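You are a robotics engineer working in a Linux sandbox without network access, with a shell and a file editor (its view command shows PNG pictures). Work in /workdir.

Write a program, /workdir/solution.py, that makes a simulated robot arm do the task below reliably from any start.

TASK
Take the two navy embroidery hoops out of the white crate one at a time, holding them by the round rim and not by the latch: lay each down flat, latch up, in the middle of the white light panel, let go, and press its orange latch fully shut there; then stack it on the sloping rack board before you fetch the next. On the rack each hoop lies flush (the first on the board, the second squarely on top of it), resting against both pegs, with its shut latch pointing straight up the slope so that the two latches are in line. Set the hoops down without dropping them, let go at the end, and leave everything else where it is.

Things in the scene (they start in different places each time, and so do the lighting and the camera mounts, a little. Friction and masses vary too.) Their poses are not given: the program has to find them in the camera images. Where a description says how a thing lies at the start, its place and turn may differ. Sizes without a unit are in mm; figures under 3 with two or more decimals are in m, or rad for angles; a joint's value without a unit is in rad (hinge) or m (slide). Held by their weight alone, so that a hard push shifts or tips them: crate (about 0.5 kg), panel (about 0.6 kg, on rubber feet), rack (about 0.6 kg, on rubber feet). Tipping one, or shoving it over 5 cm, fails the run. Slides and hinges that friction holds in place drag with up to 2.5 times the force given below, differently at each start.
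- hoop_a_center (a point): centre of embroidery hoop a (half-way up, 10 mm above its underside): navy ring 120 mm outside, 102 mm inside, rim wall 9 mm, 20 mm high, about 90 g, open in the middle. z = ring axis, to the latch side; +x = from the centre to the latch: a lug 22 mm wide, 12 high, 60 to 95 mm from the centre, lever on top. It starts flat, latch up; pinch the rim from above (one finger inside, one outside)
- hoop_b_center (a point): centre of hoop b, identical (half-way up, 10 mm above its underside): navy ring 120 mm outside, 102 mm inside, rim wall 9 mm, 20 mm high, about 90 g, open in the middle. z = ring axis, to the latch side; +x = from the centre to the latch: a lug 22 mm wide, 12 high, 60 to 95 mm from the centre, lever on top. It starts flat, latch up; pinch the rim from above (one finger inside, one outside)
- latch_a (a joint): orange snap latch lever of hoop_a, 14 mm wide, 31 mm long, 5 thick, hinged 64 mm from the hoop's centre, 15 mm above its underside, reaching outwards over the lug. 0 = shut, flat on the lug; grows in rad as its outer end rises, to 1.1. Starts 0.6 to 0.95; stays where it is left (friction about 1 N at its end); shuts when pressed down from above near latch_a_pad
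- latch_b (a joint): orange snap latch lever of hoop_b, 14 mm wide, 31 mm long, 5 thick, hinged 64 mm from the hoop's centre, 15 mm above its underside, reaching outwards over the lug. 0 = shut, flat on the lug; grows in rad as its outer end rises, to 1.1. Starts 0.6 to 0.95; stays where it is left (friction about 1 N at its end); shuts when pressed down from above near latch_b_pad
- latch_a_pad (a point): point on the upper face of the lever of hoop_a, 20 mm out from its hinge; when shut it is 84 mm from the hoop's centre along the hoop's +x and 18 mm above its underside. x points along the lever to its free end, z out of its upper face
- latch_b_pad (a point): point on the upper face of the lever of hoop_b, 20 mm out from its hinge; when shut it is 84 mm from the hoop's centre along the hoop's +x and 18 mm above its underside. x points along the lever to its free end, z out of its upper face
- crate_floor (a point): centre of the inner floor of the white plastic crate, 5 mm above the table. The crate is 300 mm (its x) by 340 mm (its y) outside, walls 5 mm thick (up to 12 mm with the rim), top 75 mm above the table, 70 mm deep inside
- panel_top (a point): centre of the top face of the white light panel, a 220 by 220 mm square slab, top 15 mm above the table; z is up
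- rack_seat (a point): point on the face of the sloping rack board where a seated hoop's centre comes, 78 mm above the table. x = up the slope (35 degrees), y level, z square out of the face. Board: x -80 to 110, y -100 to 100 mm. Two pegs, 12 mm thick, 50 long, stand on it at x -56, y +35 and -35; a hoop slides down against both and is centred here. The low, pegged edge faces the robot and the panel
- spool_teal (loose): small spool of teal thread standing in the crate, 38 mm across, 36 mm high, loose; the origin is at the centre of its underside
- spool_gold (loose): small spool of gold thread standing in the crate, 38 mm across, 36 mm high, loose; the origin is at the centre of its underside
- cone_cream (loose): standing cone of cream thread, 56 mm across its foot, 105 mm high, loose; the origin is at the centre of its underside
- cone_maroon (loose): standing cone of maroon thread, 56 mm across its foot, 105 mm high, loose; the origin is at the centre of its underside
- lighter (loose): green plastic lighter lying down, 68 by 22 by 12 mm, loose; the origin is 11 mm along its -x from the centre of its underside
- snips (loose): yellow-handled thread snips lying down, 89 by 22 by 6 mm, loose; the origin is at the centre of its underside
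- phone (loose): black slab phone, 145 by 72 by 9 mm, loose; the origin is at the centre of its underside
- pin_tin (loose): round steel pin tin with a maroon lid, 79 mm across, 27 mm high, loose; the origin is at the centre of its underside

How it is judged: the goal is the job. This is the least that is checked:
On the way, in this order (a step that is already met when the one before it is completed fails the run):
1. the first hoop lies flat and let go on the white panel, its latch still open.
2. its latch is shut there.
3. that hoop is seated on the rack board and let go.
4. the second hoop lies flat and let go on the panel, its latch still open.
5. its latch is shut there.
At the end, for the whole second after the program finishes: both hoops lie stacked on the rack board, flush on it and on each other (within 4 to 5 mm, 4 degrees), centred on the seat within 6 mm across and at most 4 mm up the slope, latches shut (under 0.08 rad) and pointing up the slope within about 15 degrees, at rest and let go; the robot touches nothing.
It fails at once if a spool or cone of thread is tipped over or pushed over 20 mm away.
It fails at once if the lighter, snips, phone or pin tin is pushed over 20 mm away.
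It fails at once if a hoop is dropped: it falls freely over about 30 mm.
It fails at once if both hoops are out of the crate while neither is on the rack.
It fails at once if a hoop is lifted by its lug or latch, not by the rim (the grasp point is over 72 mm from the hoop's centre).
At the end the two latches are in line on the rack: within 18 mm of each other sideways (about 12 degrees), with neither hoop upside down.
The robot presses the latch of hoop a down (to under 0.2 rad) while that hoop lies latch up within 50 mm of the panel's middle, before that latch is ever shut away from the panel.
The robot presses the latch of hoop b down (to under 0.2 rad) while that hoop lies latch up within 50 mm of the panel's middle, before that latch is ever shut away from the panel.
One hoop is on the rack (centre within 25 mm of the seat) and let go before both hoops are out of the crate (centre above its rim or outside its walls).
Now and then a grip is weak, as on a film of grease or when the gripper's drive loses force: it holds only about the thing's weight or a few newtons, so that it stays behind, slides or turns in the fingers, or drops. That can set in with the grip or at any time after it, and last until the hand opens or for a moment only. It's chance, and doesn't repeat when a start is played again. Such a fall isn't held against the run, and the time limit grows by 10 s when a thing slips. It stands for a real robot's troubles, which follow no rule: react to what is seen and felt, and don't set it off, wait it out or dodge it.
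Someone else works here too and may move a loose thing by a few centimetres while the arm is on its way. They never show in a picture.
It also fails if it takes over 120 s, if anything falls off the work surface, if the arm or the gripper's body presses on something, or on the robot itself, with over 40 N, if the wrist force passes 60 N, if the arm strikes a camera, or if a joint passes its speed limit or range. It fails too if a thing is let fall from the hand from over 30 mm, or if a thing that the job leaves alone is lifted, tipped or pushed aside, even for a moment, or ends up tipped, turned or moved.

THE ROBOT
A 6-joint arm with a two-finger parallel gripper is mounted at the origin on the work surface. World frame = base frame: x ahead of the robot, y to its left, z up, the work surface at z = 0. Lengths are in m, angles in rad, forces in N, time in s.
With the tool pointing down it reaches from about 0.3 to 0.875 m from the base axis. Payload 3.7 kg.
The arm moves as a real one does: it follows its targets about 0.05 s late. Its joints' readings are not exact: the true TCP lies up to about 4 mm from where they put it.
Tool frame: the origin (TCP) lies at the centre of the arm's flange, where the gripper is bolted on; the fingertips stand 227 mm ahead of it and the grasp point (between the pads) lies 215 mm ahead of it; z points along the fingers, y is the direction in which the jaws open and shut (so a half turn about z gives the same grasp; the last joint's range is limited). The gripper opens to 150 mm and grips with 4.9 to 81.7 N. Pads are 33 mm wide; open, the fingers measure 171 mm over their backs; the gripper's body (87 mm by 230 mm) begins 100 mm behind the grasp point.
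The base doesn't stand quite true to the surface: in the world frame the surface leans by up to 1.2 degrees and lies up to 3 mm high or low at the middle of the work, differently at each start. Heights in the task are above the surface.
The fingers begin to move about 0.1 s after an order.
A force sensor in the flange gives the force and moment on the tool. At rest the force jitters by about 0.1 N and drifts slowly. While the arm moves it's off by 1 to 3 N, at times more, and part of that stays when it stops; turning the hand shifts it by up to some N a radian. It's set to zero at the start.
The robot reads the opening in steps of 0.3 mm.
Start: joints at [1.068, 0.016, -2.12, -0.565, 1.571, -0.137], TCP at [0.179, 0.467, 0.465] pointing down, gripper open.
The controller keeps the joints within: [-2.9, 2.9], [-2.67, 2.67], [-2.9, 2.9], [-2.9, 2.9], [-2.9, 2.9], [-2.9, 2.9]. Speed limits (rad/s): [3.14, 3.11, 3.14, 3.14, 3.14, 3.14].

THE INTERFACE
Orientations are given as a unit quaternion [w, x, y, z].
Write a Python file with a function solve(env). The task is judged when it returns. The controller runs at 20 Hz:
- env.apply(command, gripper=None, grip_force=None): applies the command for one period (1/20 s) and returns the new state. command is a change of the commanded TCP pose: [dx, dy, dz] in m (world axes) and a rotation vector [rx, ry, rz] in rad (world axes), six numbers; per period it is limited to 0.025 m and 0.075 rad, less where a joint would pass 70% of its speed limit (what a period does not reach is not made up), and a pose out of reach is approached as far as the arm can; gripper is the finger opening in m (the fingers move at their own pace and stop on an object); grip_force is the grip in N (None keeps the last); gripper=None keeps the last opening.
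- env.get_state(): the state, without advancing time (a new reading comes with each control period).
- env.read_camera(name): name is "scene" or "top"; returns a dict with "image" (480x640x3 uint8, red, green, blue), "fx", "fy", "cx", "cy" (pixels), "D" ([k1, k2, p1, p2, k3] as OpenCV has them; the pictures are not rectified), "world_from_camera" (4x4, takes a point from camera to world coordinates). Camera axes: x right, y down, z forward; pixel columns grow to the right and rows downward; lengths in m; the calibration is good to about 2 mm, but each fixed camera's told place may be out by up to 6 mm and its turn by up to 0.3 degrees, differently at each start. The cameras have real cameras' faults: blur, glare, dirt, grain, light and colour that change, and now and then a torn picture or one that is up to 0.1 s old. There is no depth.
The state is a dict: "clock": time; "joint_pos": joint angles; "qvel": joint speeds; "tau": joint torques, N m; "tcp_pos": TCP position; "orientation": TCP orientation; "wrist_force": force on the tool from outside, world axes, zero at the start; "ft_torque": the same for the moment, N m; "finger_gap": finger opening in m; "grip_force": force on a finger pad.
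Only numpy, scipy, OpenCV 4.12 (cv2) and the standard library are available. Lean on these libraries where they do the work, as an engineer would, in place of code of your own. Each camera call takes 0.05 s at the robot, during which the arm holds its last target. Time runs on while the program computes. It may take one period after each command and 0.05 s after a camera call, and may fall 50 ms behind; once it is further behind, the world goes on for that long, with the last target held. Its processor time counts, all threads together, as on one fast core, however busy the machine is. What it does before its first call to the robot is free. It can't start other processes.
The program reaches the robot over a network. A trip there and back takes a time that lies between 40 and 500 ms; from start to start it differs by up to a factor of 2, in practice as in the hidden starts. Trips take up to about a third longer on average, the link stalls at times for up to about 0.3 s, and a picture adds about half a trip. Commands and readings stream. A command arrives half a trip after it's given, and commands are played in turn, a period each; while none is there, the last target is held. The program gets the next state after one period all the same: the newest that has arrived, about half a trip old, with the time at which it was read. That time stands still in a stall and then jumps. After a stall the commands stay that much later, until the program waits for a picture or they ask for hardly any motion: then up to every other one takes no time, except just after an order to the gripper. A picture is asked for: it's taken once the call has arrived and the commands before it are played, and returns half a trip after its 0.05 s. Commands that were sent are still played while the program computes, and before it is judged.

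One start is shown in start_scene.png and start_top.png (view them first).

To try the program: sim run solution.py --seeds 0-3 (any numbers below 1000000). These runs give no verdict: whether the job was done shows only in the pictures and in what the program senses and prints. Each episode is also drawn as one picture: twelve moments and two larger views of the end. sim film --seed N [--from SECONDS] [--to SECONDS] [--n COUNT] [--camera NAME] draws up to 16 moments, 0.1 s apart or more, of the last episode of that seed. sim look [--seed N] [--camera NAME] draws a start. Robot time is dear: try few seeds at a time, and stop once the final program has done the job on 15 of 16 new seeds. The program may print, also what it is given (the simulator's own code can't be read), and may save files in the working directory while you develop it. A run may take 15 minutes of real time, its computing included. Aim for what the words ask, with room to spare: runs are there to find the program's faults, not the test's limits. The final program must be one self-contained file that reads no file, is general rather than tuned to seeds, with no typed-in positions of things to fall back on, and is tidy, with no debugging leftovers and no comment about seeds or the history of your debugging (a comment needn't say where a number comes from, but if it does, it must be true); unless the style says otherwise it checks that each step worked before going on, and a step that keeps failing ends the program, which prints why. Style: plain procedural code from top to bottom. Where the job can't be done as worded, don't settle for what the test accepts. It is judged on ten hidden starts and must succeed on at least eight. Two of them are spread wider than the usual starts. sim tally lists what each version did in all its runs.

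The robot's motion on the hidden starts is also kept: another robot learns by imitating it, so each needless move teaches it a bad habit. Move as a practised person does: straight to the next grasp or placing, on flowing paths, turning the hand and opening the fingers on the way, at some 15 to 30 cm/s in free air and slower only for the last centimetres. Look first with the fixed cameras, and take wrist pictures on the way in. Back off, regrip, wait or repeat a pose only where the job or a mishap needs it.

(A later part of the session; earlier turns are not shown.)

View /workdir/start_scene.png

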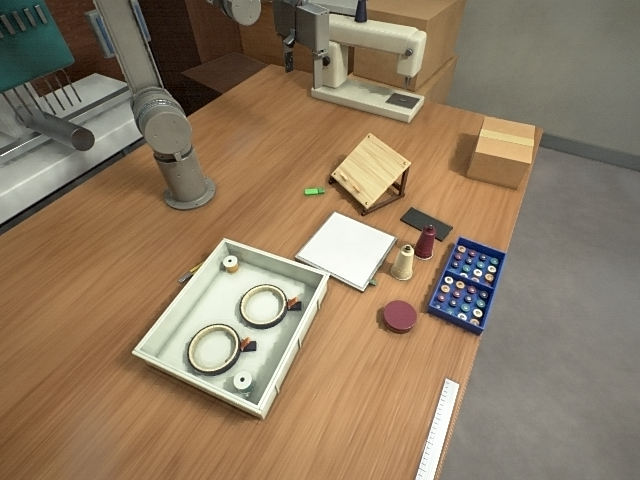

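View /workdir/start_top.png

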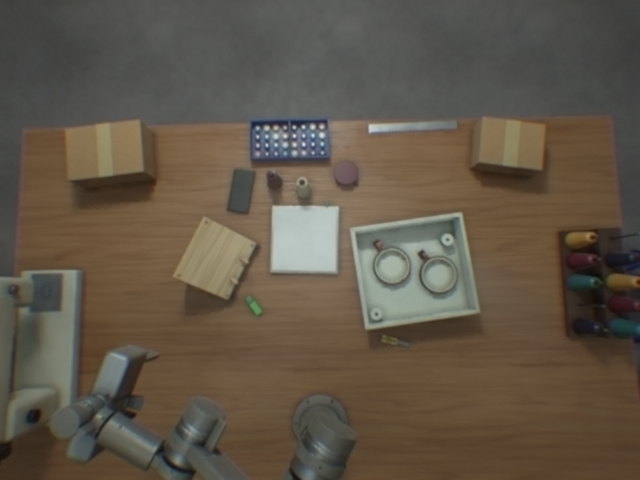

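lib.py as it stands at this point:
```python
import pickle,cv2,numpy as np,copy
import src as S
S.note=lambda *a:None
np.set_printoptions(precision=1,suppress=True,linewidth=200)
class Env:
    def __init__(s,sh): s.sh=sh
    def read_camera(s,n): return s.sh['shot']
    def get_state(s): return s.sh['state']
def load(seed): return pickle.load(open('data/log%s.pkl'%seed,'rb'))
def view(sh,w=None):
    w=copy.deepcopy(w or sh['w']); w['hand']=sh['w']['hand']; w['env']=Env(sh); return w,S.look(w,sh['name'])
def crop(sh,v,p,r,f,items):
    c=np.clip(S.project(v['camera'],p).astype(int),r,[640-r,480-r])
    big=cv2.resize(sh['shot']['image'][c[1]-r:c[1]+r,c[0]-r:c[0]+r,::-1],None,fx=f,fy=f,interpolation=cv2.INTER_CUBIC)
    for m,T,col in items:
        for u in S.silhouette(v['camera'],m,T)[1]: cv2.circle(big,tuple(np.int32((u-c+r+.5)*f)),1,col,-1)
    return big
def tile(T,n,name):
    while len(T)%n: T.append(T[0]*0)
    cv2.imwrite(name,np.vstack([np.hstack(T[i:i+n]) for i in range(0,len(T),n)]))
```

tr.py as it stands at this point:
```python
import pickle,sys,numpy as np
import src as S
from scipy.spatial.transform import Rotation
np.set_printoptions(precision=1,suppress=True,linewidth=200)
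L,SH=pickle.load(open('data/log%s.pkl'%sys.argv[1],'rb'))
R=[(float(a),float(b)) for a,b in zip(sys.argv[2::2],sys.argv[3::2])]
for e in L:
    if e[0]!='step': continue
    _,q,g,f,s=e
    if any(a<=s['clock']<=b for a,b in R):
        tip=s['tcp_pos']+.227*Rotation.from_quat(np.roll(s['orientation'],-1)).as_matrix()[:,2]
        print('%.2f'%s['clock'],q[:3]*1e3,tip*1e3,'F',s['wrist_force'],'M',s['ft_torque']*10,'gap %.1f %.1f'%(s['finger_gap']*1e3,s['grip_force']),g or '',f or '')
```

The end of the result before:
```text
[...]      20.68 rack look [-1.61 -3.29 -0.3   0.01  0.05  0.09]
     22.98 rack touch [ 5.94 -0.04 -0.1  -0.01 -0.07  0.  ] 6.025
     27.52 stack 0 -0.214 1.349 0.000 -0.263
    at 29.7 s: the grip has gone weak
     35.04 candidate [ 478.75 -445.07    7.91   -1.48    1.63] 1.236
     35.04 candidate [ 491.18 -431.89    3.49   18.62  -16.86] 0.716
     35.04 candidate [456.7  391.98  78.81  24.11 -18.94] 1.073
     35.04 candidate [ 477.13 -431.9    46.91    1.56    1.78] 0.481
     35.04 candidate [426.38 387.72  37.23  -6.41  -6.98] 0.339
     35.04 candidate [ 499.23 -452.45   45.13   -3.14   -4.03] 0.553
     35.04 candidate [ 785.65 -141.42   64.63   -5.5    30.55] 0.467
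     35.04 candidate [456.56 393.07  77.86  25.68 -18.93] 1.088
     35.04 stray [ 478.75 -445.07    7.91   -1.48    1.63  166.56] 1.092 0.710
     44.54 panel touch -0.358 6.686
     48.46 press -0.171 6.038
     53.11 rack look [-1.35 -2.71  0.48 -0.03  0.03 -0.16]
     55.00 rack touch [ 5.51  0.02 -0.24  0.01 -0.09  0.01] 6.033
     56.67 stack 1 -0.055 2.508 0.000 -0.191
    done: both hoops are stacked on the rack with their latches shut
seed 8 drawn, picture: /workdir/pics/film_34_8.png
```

```bash
cd /workdir; grep -B5 -m1 'not seated' data/out1.txt data/out6.txt; grep -B8 -A6 'crate has been' data/out1.txt; grep -B3 -A8 'gone weak' data/out8.txt; cat > t8.py <<'E'
from lib import *
T=[]
for s,t in ((1,48),(6,42.3)):
    L,SH=load(s); k=[i for i,x in enumerate(SH) if x['state']['clock']>t][0]
    for sh in (SH[k],SH[k+1],SH[k+2]):
        w,v=view(sh); print(sh['name'],sh['state']['clock'])
        T.append(crop(sh,v,S.seat_of(w,0)[:3,3]+[0,0,.01],48,6,[(S.ring_model(24),S.seat_of(w,1),(0,255,0))]))
tile(T,3,'z1.png')
E
python3 t8.py; python3 tr.py 8 29.2 31.6
```

View /workdir/z1.png

```text
data/out1.txt-     44.21 calib [-1.2  -0.02  0.11] 1.326
data/out1.txt-     46.42 rack touch [ 6.02 -0.05 -0.23 -0.01 -0.08  0.01] 7.000
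data/out1.txt-     48.08 refresh rack [ 0.67 -0.6   0.08] 1.966
data/out1.txt-     48.08 ring 0.467
data/out1.txt-     48.52 ring 0.466
data/out1.txt:    at 48.5 s: the hoop is not seated on the rack
--
data/out6.txt-     39.08 calib [ 1.84  0.13 -0.05] 0.743
data/out6.txt-     41.12 rack touch [ 6.67 -0.17 -0.57 -0.05 -0.14  0.01] 5.000
data/out6.txt-     42.62 refresh rack [ 2.15 -0.4  -0.3 ] 1.964
data/out6.txt-     42.62 ring 0.431
data/out6.txt-     42.93 ring 0.402
data/out6.txt:    at 42.9 s: the hoop is not seated on the rack
     24.22 rack touch [ 5.9  -0.04  0.45 -0.01 -0.06  0.  ] 6.729
     24.42 calib [-1.18 -0.    0.14] 1.214
     24.42 plan [247.5  112.64  26.72] 0.023
     28.54 ring 1.647
     28.54   latch 0.866 0.000 0.123
     28.54 refresh panel [ 0.97 -0.99  0.2 ] 1.889
     28.54 refresh crate [ -0.41 -10.84   0.03] 1.693
     29.09 refresh crate [ -0.41 -10.97   0.05] 1.686
    the crate has been moved
     29.09 calib [-1.18 -0.    0.14] 1.214
     29.09 refresh rack [ 0.45 -0.33 -0.2 ] 1.985
     29.09 ring 0.710
     29.09   latch 0.987 0.000 0.669
     29.09 stack 0 0.678 -0.115 0.000 0.669
     29.09 moved [ 0.18 -0.88  0.    0.    0.    0.12]
     27.52 stack 0 -0.214 1.349 0.000 -0.263
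     27.52 moved [-1.16 -0.41 -0.   -0.   -0.    0.  ]
     29.21 gap 9.150 36.840
    at 29.7 s: the grip has gone weak
     31.43 ring 1.680
     31.43   latch 0.765 0.352 -58.320
     35.04 refresh panel [-0.04 -0.3   0.07] 2.086
     35.04 refresh crate [-1.08 -0.57  0.1 ] 2.133
     35.04 refresh rack [ 0.09 -1.95  0.49] 1.864
     35.04 candidate [ 478.75 -445.07    7.91   -1.48    1.63] 1.236
     35.04 candidate [ 491.18 -431.89    3.49   18.62  -16.86] 0.716
     35.04 candidate [456.7  391.98  78.81  24.11 -18.94] 1.073
scene 48.075
scene 48.525
scene 52.5583
scene 42.625
scene 42.9333
scene 46.5667
29.21 [ 535.7 -429.2   13.2] [ 535.8 -429.2   13.5] F [ 3.6 -0.7  0.1] M [-0.3  0.5  0.4] gap 9.2 36.8  
29.27 [ 535.7 -429.2   13.2] [ 535.8 -429.2   13.5] F [ 3.6 -0.8  0. ] M [-0.3  0.6  0.6] gap 9.2 36.8  
29.33 [ 535.7 -429.2   13.4] [ 535.8 -429.2   13.6] F [ 3.6 -0.9  0. ] M [-0.3  0.5  0.5] gap 9.2 36.8  
29.38 [ 535.7 -429.2   14.4] [ 535.8 -429.2   13.5] F [ 3.6 -0.8  0.2] M [-0.2  0.6  0.5] gap 9.2 36.8  
29.43 [ 535.7 -429.2   16.7] [ 535.8 -429.2   13.5] F [ 3.9 -0.8  0.6] M [-0.4 -0.1  0.6] gap 9.2 36.9  
29.48 [ 535.7 -429.2   20.9] [ 535.8 -429.1   13.5] F [ 3.9 -0.9  0.6] M [-0.4 -0.2  0.6] gap 9.2 36.9  
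29.53 [ 535.7 -429.1   27.2] [ 535.8 -429.1   13.5] F [ 3.8 -0.9  0.6] M [-0.5 -0.1  0.5] gap 9.2 36.9  
29.58 [ 535.7 -429.1   35.4] [ 535.8 -429.1   13.6] F [2.8 3.2 0.8] M [11.8  5.  -2.4] gap 8.2 53.3  
29.62 [ 535.7 -429.1   44.9] [ 535.7 -429.1   14. ] F [ 4.7 -1.4 -1. ] M [-0.6 -0.3  1. ] gap 8.2 12.2  
29.67 [ 535.7 -429.1   55.2] [ 535.4 -428.8   14.9] F [ 4.  -1.  -1.7] M [-0.  -0.5  0.7] gap 8.5 8.8  
29.72 [ 535.7 -429.1   65.7] [ 534.9 -428.3   17.5] F [ 4.2  0.1 -2. ] M [ 0.  -0.7  0.6] gap 8.5 8.3  
29.78 [ 535.7 -429.1   76.2] [ 534.2 -427.6   24.3] F [ 3.8 -0.8 -2.5] M [-0.   0.2  0.9] gap 8.2 8.3  
29.82 [ 535.7 -429.1   83.6] [ 534.1 -427.5   29.5] F [ 4.  -1.6 -2.1] M [-0.1  0.   0.9] gap 7.9 8.3  
29.85 [ 535.7 -429.1   87.8] [ 534.2 -427.6   35.6] F [ 3.2 -1.2 -0.6] M [ 0.3 -0.   0.6] gap 4.9 0.0  
29.93 [ 535.7 -429.    89.4] [ 534.6 -428.1   51.8] F [ 3.2 -0.4 -1.1] M [ 0.1 -0.   0.7] gap 0.9 0.0  
29.98 [ 535.7 -429.    89.4] [ 535.  -428.4   63.1] F [ 3.5 -1.2 -0.5] M [0.  0.1 0.7] gap 0.6 0.0  
30.02 [ 535.7 -429.    89.4] [ 535.2 -428.6   72.5] F [ 3.9 -1.7  1. ] M [0.1 0.3 0.7] gap 0.6 0.0  
30.08 [ 535.7 -429.    89.4] [ 536.1 -429.5   85.7] F [ 3.4 -0.   1.7] M [-0.   0.1  0.6] gap 0.6 0.0  
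30.11 [ 535.7 -429.    89.4] [ 536.4 -429.8   89.3] F [4.1 0.3 1.3] M [-0.1 -0.   0.6] gap 0.6 0.0  
30.15 [ 535.7 -429.    89.4] [ 536.8 -430.1   92.9] F [ 4.4 -0.4  1.1] M [-0.2 -0.1  0.7] gap 0.6 0.0  
30.23 [ 535.7 -429.    89.4] [ 536.5 -429.8   93.1] F [ 4.1 -0.6 -0.2] M [0.1 0.1 0.7] gap 0.6 0.0  
30.28 [ 535.7 -429.    89.4] [ 536.1 -429.4   91.5] F [ 3.2 -0.8 -0.5] M [-0.   0.   0.7] gap 0.6 0.0  
30.32 [ 535.7 -429.    89.4] [ 535.8 -429.1   90.4] F [ 3.8 -0.8  0.1] M [-0.1  0.1  0.7] gap 0.6 0.0  
30.38 [ 535.8 -429.1   90.4] [ 535.6 -428.8   89.5] F [ 4.4 -0.4 -0.2] M [-0.1  0.1  0.8] gap 0.6 0.0 0.04 
30.41 [ 535.8 -429.1   90.4] [ 535.5 -428.7   89.1] F [ 4.8 -0.5 -0.2] M [-0.1  0.1  0.9] gap 0.6 0.0  
30.45 [ 535.8 -429.1   90.4] [ 535.5 -428.7   89. ] F [ 4.6 -0.5 -0.2] M [-0.   0.1  0.8] gap 0.6 0.0  
30.53 [ 535.8 -429.1   90.4] [ 535.5 -428.7   89. ] F [ 4.6 -0.5 -0.1] M [-0.1  0.1  0.8] gap 0.6 0.0  
30.58 [ 535.8 -429.1   90.4] [ 535.5 -428.7   89. ] F [ 4.7 -0.5 -0.2] M [0.  0.1 0.8] gap 0.6 0.0  
30.62 [ 535.8 -429.1   90.4] [ 535.5 -428.7   89. ] F [ 4.7 -0.5 -0. ] M [-0.1  0.1  0.8] gap 0.6 0.0  
30.67 [ 535.8 -429.1   90.8] [ 535.5 -428.7   89. ] F [ 4.7 -0.3 -0.2] M [-0.1  0.1  0.9] gap 0.6 0.0  
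30.73 [ 535.8 -429.1   91.4] [ 535.5 -428.7   89. ] F [ 4.6 -0.4 -0.3] M [-0.2  0.1  0.8] gap 2.4 0.0  
30.77 [ 535.8 -429.1   92.2] [ 535.5 -428.7   89. ] F [ 4.8 -0.5 -0.4] M [-0.1  0.1  0.8] gap 7.6 0.0  
30.83 [ 535.8 -429.1   93.1] [ 535.5 -428.7   89. ] F [ 4.7 -0.6 -0.2] M [-0.2  0.   0.8] gap 18.3 0.0  
30.88 [ 535.8 -429.1   94. ] [ 535.5 -428.7   88.9] F [ 4.6 -0.5 -0.2] M [-0.2  0.1  0.8] gap 26.8 0.0  
30.93 [ 535.8 -429.1   94.6] [ 535.4 -428.5   88.8] F [ 4.7 -1.  -0.2] M [-0.1  0.   0.8] gap 33.9 0.0  
30.98 [ 535.8 -429.    94.9] [ 535.  -428.2   88.6] F [ 4.5 -0.8 -0.9] M [-0.  -0.   0.8] gap 38.1 0.0  
31.53 [ 535.8 -429.    95. ] [ 535.6 -428.8   94.1] F [ 3.8 -0.4 -0.5] M [-0.   0.2  0.6] gap 40.0 0.0  
31.58 [ 535.8 -429.    95.2] [ 535.6 -428.8   94.1] F [ 4.  -0.6 -0.5] M [-0.1  0.   0.7] gap 40.0 0.0
```

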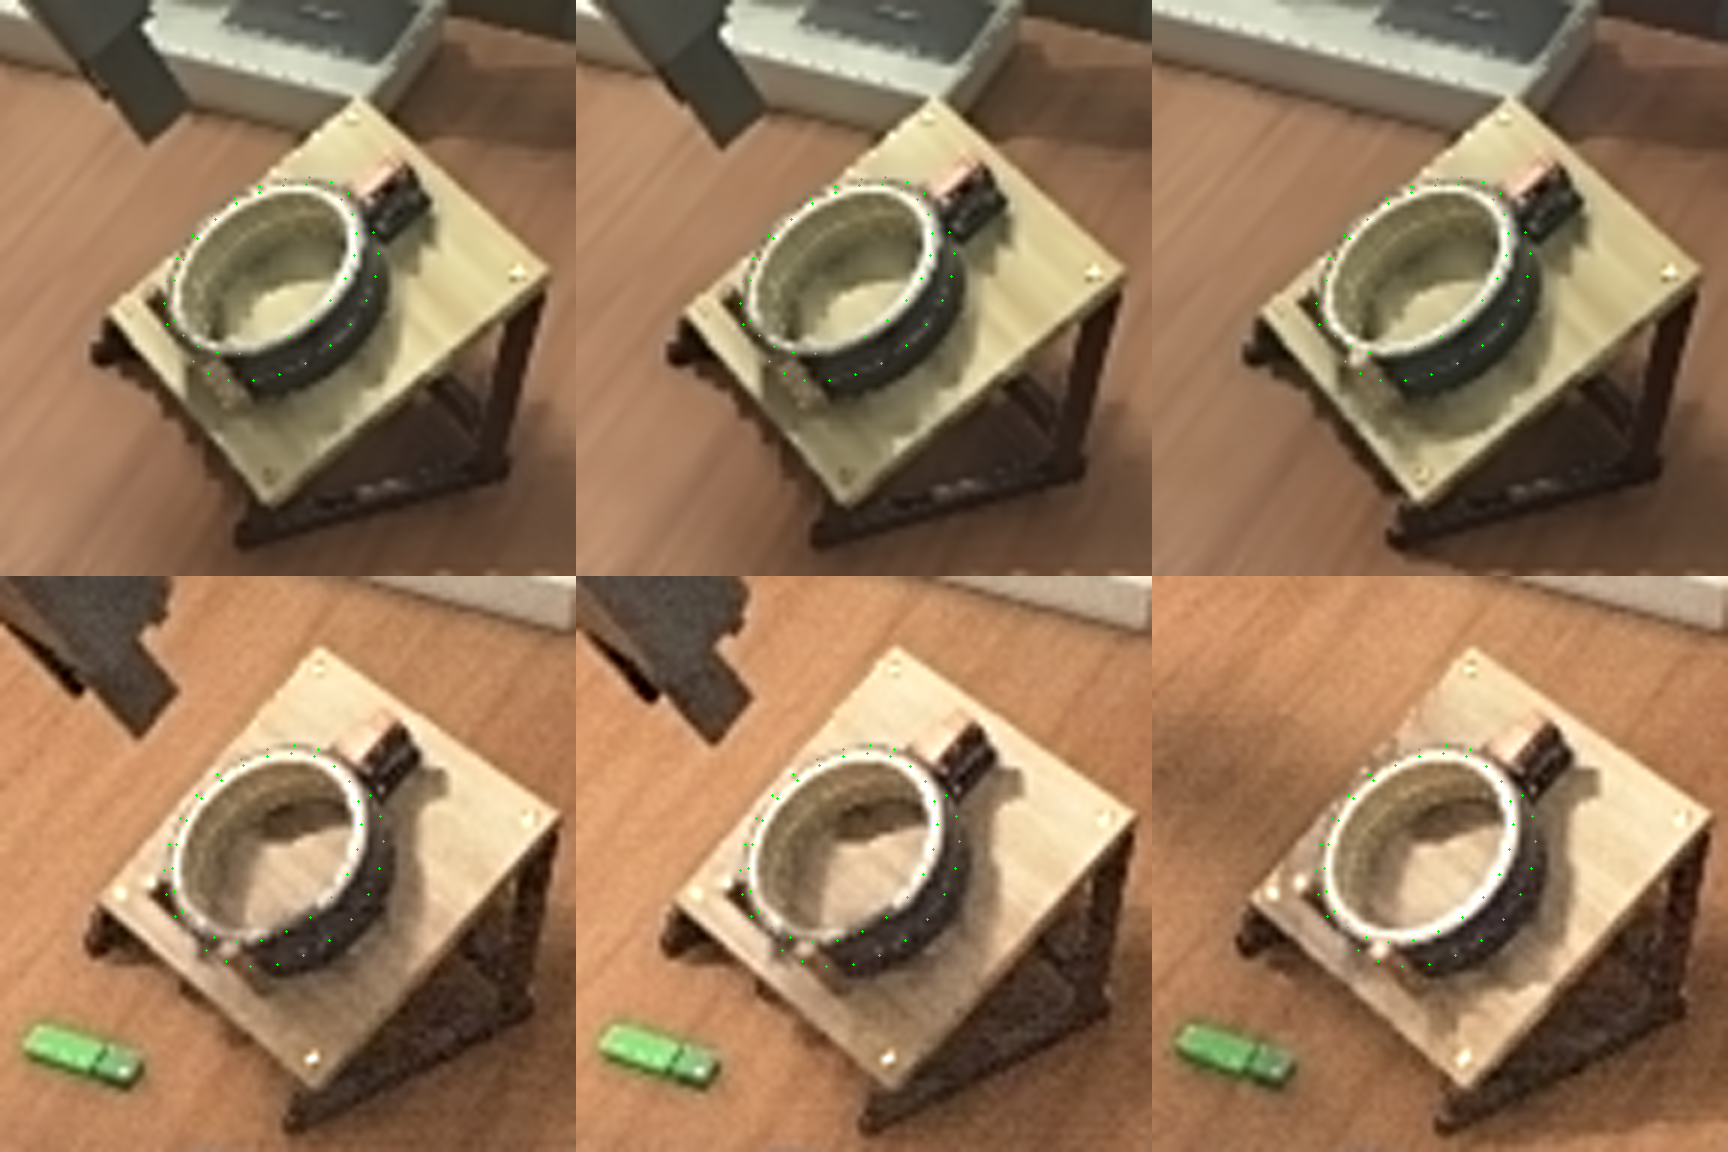

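```bash
cd /workdir; cat > t9.py <<'E'
from lib import *
np.set_printoptions(precision=2)
def ed(r,d,sg): return S.prism(S.circle(r,72),.02,d,S.LIGHT,sg)
M=[ed(.051,0,-1),ed(.0555,0,1),ed(.06,.02,-1),ed(.06,.04,-1),ed(.06,0,1)]
out={}
for s in (0,5,13,1,3,6,7,8):
    L,SH=load(s); first=True
    for sh in SH[2:]:
        w,v=view(sh); q=w['hand']; cases=[]
        if w['stacked']==2 or (s in(1,6) and sh['state']['clock']>(48 if s==1 else 42)): cases.append(('stack2',S.seat_of(w,1)))
        elif w['held'] is not None: cases.append(('inhand',S.to_pose(q)@w['held']))
        elif w['hoop'] is not None:
            cases.append(('crate' if S.in_crate(w,w['hoop']) else 'panel',w['hoop']))
            if w['stacked']==1 and cases[0][0]=='crate': cases.append(('stack1',S.seat_of(w,0)))
        for n,T in cases:
            T,_=S.fit_outline(v,S.RING,T,.008); r=[]
            for m in M:
                p=S.silhouette(v['camera'],m,T)[0]; vis=S.in_sight(v['camera'],v['hand'],p)
                near=((v['camera']['pose'][:3,3]-p)*(m['normals']@T[:3,:3].T)).sum(1)>0
                r+=[S.score(v,S.select(m,vis&k),T) if (vis&k).any() else np.nan for k in(near,~near)]
            out.setdefault((n,sh['name']),[]).append(r)
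print('near/far: in51 mid55 out20 out40 top60')
for k,r in sorted(out.items()): print(k,len(r),'\n  mean',np.nanmean(r,0),'\n  min ',np.nanmin(r,0))
E
python3 t9.py
```

```text
near/far: in51 mid55 out20 out40 top60
('crate', 'scene') 22 
  mean [ 0.2   0.71  2.22  1.92  1.13  1.06  0.51  1.06 -0.   -1.06] 
  min  [-0.27 -0.14  1.91  1.32  0.5   0.4   0.23  0.4  -0.55 -1.77]
('crate', 'top') 1 
  mean [-0.68  0.25  1.75  0.88  0.59  0.1   0.87  0.1   0.74 -0.1 ] 
  min  [-0.68  0.25  1.75  0.88  0.59  0.1   0.87  0.1   0.74 -0.1 ]
('inhand', 'scene') 17 
  mean [-0.15 -0.25  1.76  1.28  1.45  0.65 -0.04  0.65  0.8  -0.65] 
  min  [-0.62 -1.04  1.45  0.41  0.91 -0.   -0.21 -0.    0.34 -1.44]
('panel', 'scene') 36 
  mean [-0.45  0.52  1.84  0.64  1.64  1.03  0.43  1.03  0.49 -1.03] 
  min  [-1.06 -0.25  1.5  -0.06  1.31  0.45  0.16  0.45 -0.08 -1.56]
('stack1', 'scene') 12 
  mean [-0.1   0.6   1.84  0.83  1.06  0.35  0.55  0.35  1.27 -0.35] 
  min  [-0.58 -0.2   1.61  0.38  0.74 -0.26  0.1  -0.26  0.63 -0.79]
('stack1', 'top') 1 
  mean [ 0.54  0.26  1.65  1.52  1.   -0.17  0.78 -0.17  0.76  0.17] 
  min  [ 0.54  0.26  1.65  1.52  1.   -0.17  0.78 -0.17  0.76  0.17]
('stack2', 'scene') 22 
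  mean [ 0.07  0.65  1.33  0.64  0.09  0.1   0.91  0.1   1.12 -0.1 ] 
  min  [-0.95 -0.47  0.56 -0.44 -0.25 -0.62  0.63 -0.62  0.19 -0.84]
('stack2', 'top') 12 
  mean [ 0.38  0.17  1.83  1.65  0.15 -0.42  0.47 -0.42  1.17  0.42] 
  min  [ 0.14  0.01  1.71  1.29  0.01 -0.91  0.36 -0.91  0.93 -0.02]
```

```bash
cd /workdir; cat > t10.py <<'E'
from lib import *
np.set_printoptions(precision=2)
def ed(r,d,sg,n): return S.prism(S.circle(r,n),.02,d,S.LIGHT,sg)
def models(d): return dict(old=S.join(ed(.0555,0,1,72),ed(.06,d,-1,72)),two=S.join(ed(.0555,0,1,96),ed(.06,d,-1,48)),lin=ed(.0555,0,1,96),l57=S.join(ed(.056,0,1,96),ed(.06,d,-1,32)))
out={}
for s in (0,5,13,1,3,6,7,8):
    L,SH=load(s)
    for sh in SH[2:]:
        w,v=view(sh); q=w['hand']; cases=[]
        if w['stacked']==2 or (s in(1,6) and sh['state']['clock']>(48 if s==1 else 42)): cases.append(('stack2',S.seat_of(w,1)))
        elif w['held'] is not None: cases.append(('inhand',S.to_pose(q)@w['held'])); 
        elif w['hoop'] is not None:
            cases.append(('crate' if S.in_crate(w,w['hoop']) else 'panel',w['hoop']))
            if w['stacked']==1 and cases[0][0]=='crate': cases+=[('stack1',S.seat_of(w,0)),('FALSE2',S.seat_of(w,1))]
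            if w['stacked']==0 and cases[0][0]=='crate': cases+=[('FALSE1',S.seat_of(w,0)),('FALSEoff',w['hoop']@S.pose([.02,0,0]))]
        for n,T in cases:
            for k,m in models(.04 if n[-1]=='2' else .02).items():
                S.RING=m; F,val=S.fit_outline(v,m,T,.008)
                out.setdefault((n,sh['name'],k),[]).append([val,*S.relative(T,F)[:2,3]*1e3])
for k,r in sorted(out.items()):
    if len(r)>1: print(k,len(r),'mean',np.mean(r,0),'sd',np.std(r,0),'min %.2f max %.2f'%(np.min(r,0)[0],np.max(r,0)[0]))
E
python3 t10.py
```

```text
('FALSE1', 'scene', 'l57') 10 mean [ 0.26 -0.13 -1.65] sd [ 0.08  2.4  15.67] min 0.14 max 0.46
('FALSE1', 'scene', 'lin') 10 mean [ 0.42  0.84 -5.91] sd [ 0.15  3.57 24.53] min 0.28 max 0.74
('FALSE1', 'scene', 'old') 10 mean [ 0.14  0.6  -2.61] sd [ 0.05  2.92 12.3 ] min 0.07 max 0.23
('FALSE1', 'scene', 'two') 10 mean [ 0.23 -0.04 -1.45] sd [ 0.08  2.71 15.56] min 0.13 max 0.43
('FALSE2', 'scene', 'l57') 12 mean [ 0.69 -0.03 -4.98] sd [0.39 3.11 8.19] min 0.26 max 1.19
('FALSE2', 'scene', 'lin') 12 mean [0.52 1.51 5.38] sd [0.33 2.71 8.45] min 0.28 max 1.59
('FALSE2', 'scene', 'old') 12 mean [ 0.52 -0.84 -2.21] sd [0.31 1.97 6.79] min 0.26 max 1.12
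('FALSE2', 'scene', 'two') 12 mean [ 0.69 -0.46 -4.74] sd [0.4  2.66 8.28] min 0.27 max 1.27
('FALSEoff', 'scene', 'l57') 10 mean [ 0.39 -9.75 -1.64] sd [0.51 7.07 9.48] min 0.16 max 1.92
('FALSEoff', 'scene', 'lin') 10 mean [ 0.64 -9.19  1.47] sd [ 0.76  9.06 10.19] min 0.15 max 2.26
('FALSEoff', 'scene', 'old') 10 mean [ 0.26 -9.99  3.62] sd [0.1  8.99 9.76] min 0.04 max 0.43
('FALSEoff', 'scene', 'two') 10 mean [ 0.22 -7.39 -0.76] sd [ 0.05  7.75 10.08] min 0.13 max 0.31
('crate', 'scene', 'l57') 22 mean [ 1.79  0.33 -0.16] sd [0.11 1.19 0.52] min 1.54 max 2.03
('crate', 'scene', 'lin') 22 mean [ 2.12  0.11 -0.09] sd [0.14 1.15 0.47] min 1.78 max 2.34
('crate', 'scene', 'old') 22 mean [ 1.59  0.3  -0.17] sd [0.11 1.21 0.44] min 1.35 max 1.82
('crate', 'scene', 'two') 22 mean [ 1.76  0.24 -0.16] sd [0.08 1.18 0.39] min 1.60 max 1.97
('inhand', 'scene', 'l57') 17 mean [ 1.44  0.61 -1.69] sd [0.16 1.96 1.65] min 1.17 max 1.81
('inhand', 'scene', 'lin') 17 mean [ 1.67  0.59 -2.8 ] sd [0.24 2.05 1.61] min 1.34 max 2.10
('inhand', 'scene', 'old') 17 mean [ 1.34  0.61 -0.91] sd [0.17 1.91 1.63] min 1.11 max 1.71
('inhand', 'scene', 'two') 17 mean [ 1.43  0.61 -1.63] sd [0.17 1.96 1.62] min 1.15 max 1.82
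('panel', 'scene', 'l57') 36 mean [ 1.25 -1.25  0.56] sd [0.28 1.17 1.76] min 0.81 max 1.77
('panel', 'scene', 'lin') 36 mean [ 1.31 -1.58  0.06] sd [0.37 1.18 1.89] min 0.72 max 2.03
('panel', 'scene', 'old') 36 mean [ 1.32 -1.07  0.84] sd [0.23 1.12 1.68] min 0.91 max 1.65
('panel', 'scene', 'two') 36 mean [ 1.31 -1.27  0.55] sd [0.27 1.11 1.75] min 0.89 max 1.77
('stack1', 'scene', 'l57') 12 mean [1.19 0.12 0.07] sd [0.18 0.78 1.09] min 0.93 max 1.55
('stack1', 'scene', 'lin') 12 mean [ 1.37  0.24 -0.38] sd [0.25 0.75 1.04] min 1.02 max 1.89
('stack1', 'scene', 'old') 12 mean [1.   0.24 0.76] sd [0.22 0.73 1.02] min 0.61 max 1.37
('stack1', 'scene', 'two') 12 mean [1.12 0.2  0.28] sd [0.22 0.76 1.04] min 0.74 max 1.52
('stack2', 'scene', 'l57') 22 mean [1.12 0.99 0.19] sd [0.2  0.48 0.86] min 0.92 max 1.68
('stack2', 'scene', 'lin') 22 mean [ 1.32  1.07 -0.07] sd [0.26 0.51 0.9 ] min 1.00 max 2.08
('stack2', 'scene', 'old') 22 mean [0.78 0.92 0.72] sd [0.28 0.48 0.82] min 0.55 max 1.46
('stack2', 'scene', 'two') 22 mean [0.95 1.01 0.4 ] sd [0.26 0.49 0.84] min 0.75 max 1.59
('stack2', 'top', 'l57') 12 mean [1.34 1.48 0.4 ] sd [0.03 0.1  0.13] min 1.26 max 1.38
('stack2', 'top', 'lin') 12 mean [1.76 1.9  0.34] sd [0.1  0.13 0.15] min 1.59 max 1.87
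('stack2', 'top', 'old') 12 mean [0.87 0.79 0.63] sd [0.09 0.11 0.18] min 0.77 max 0.96
('stack2', 'top', 'two') 12 mean [1.15 1.34 0.48] sd [0.03 0.07 0.15] min 1.12 max 1.19
```

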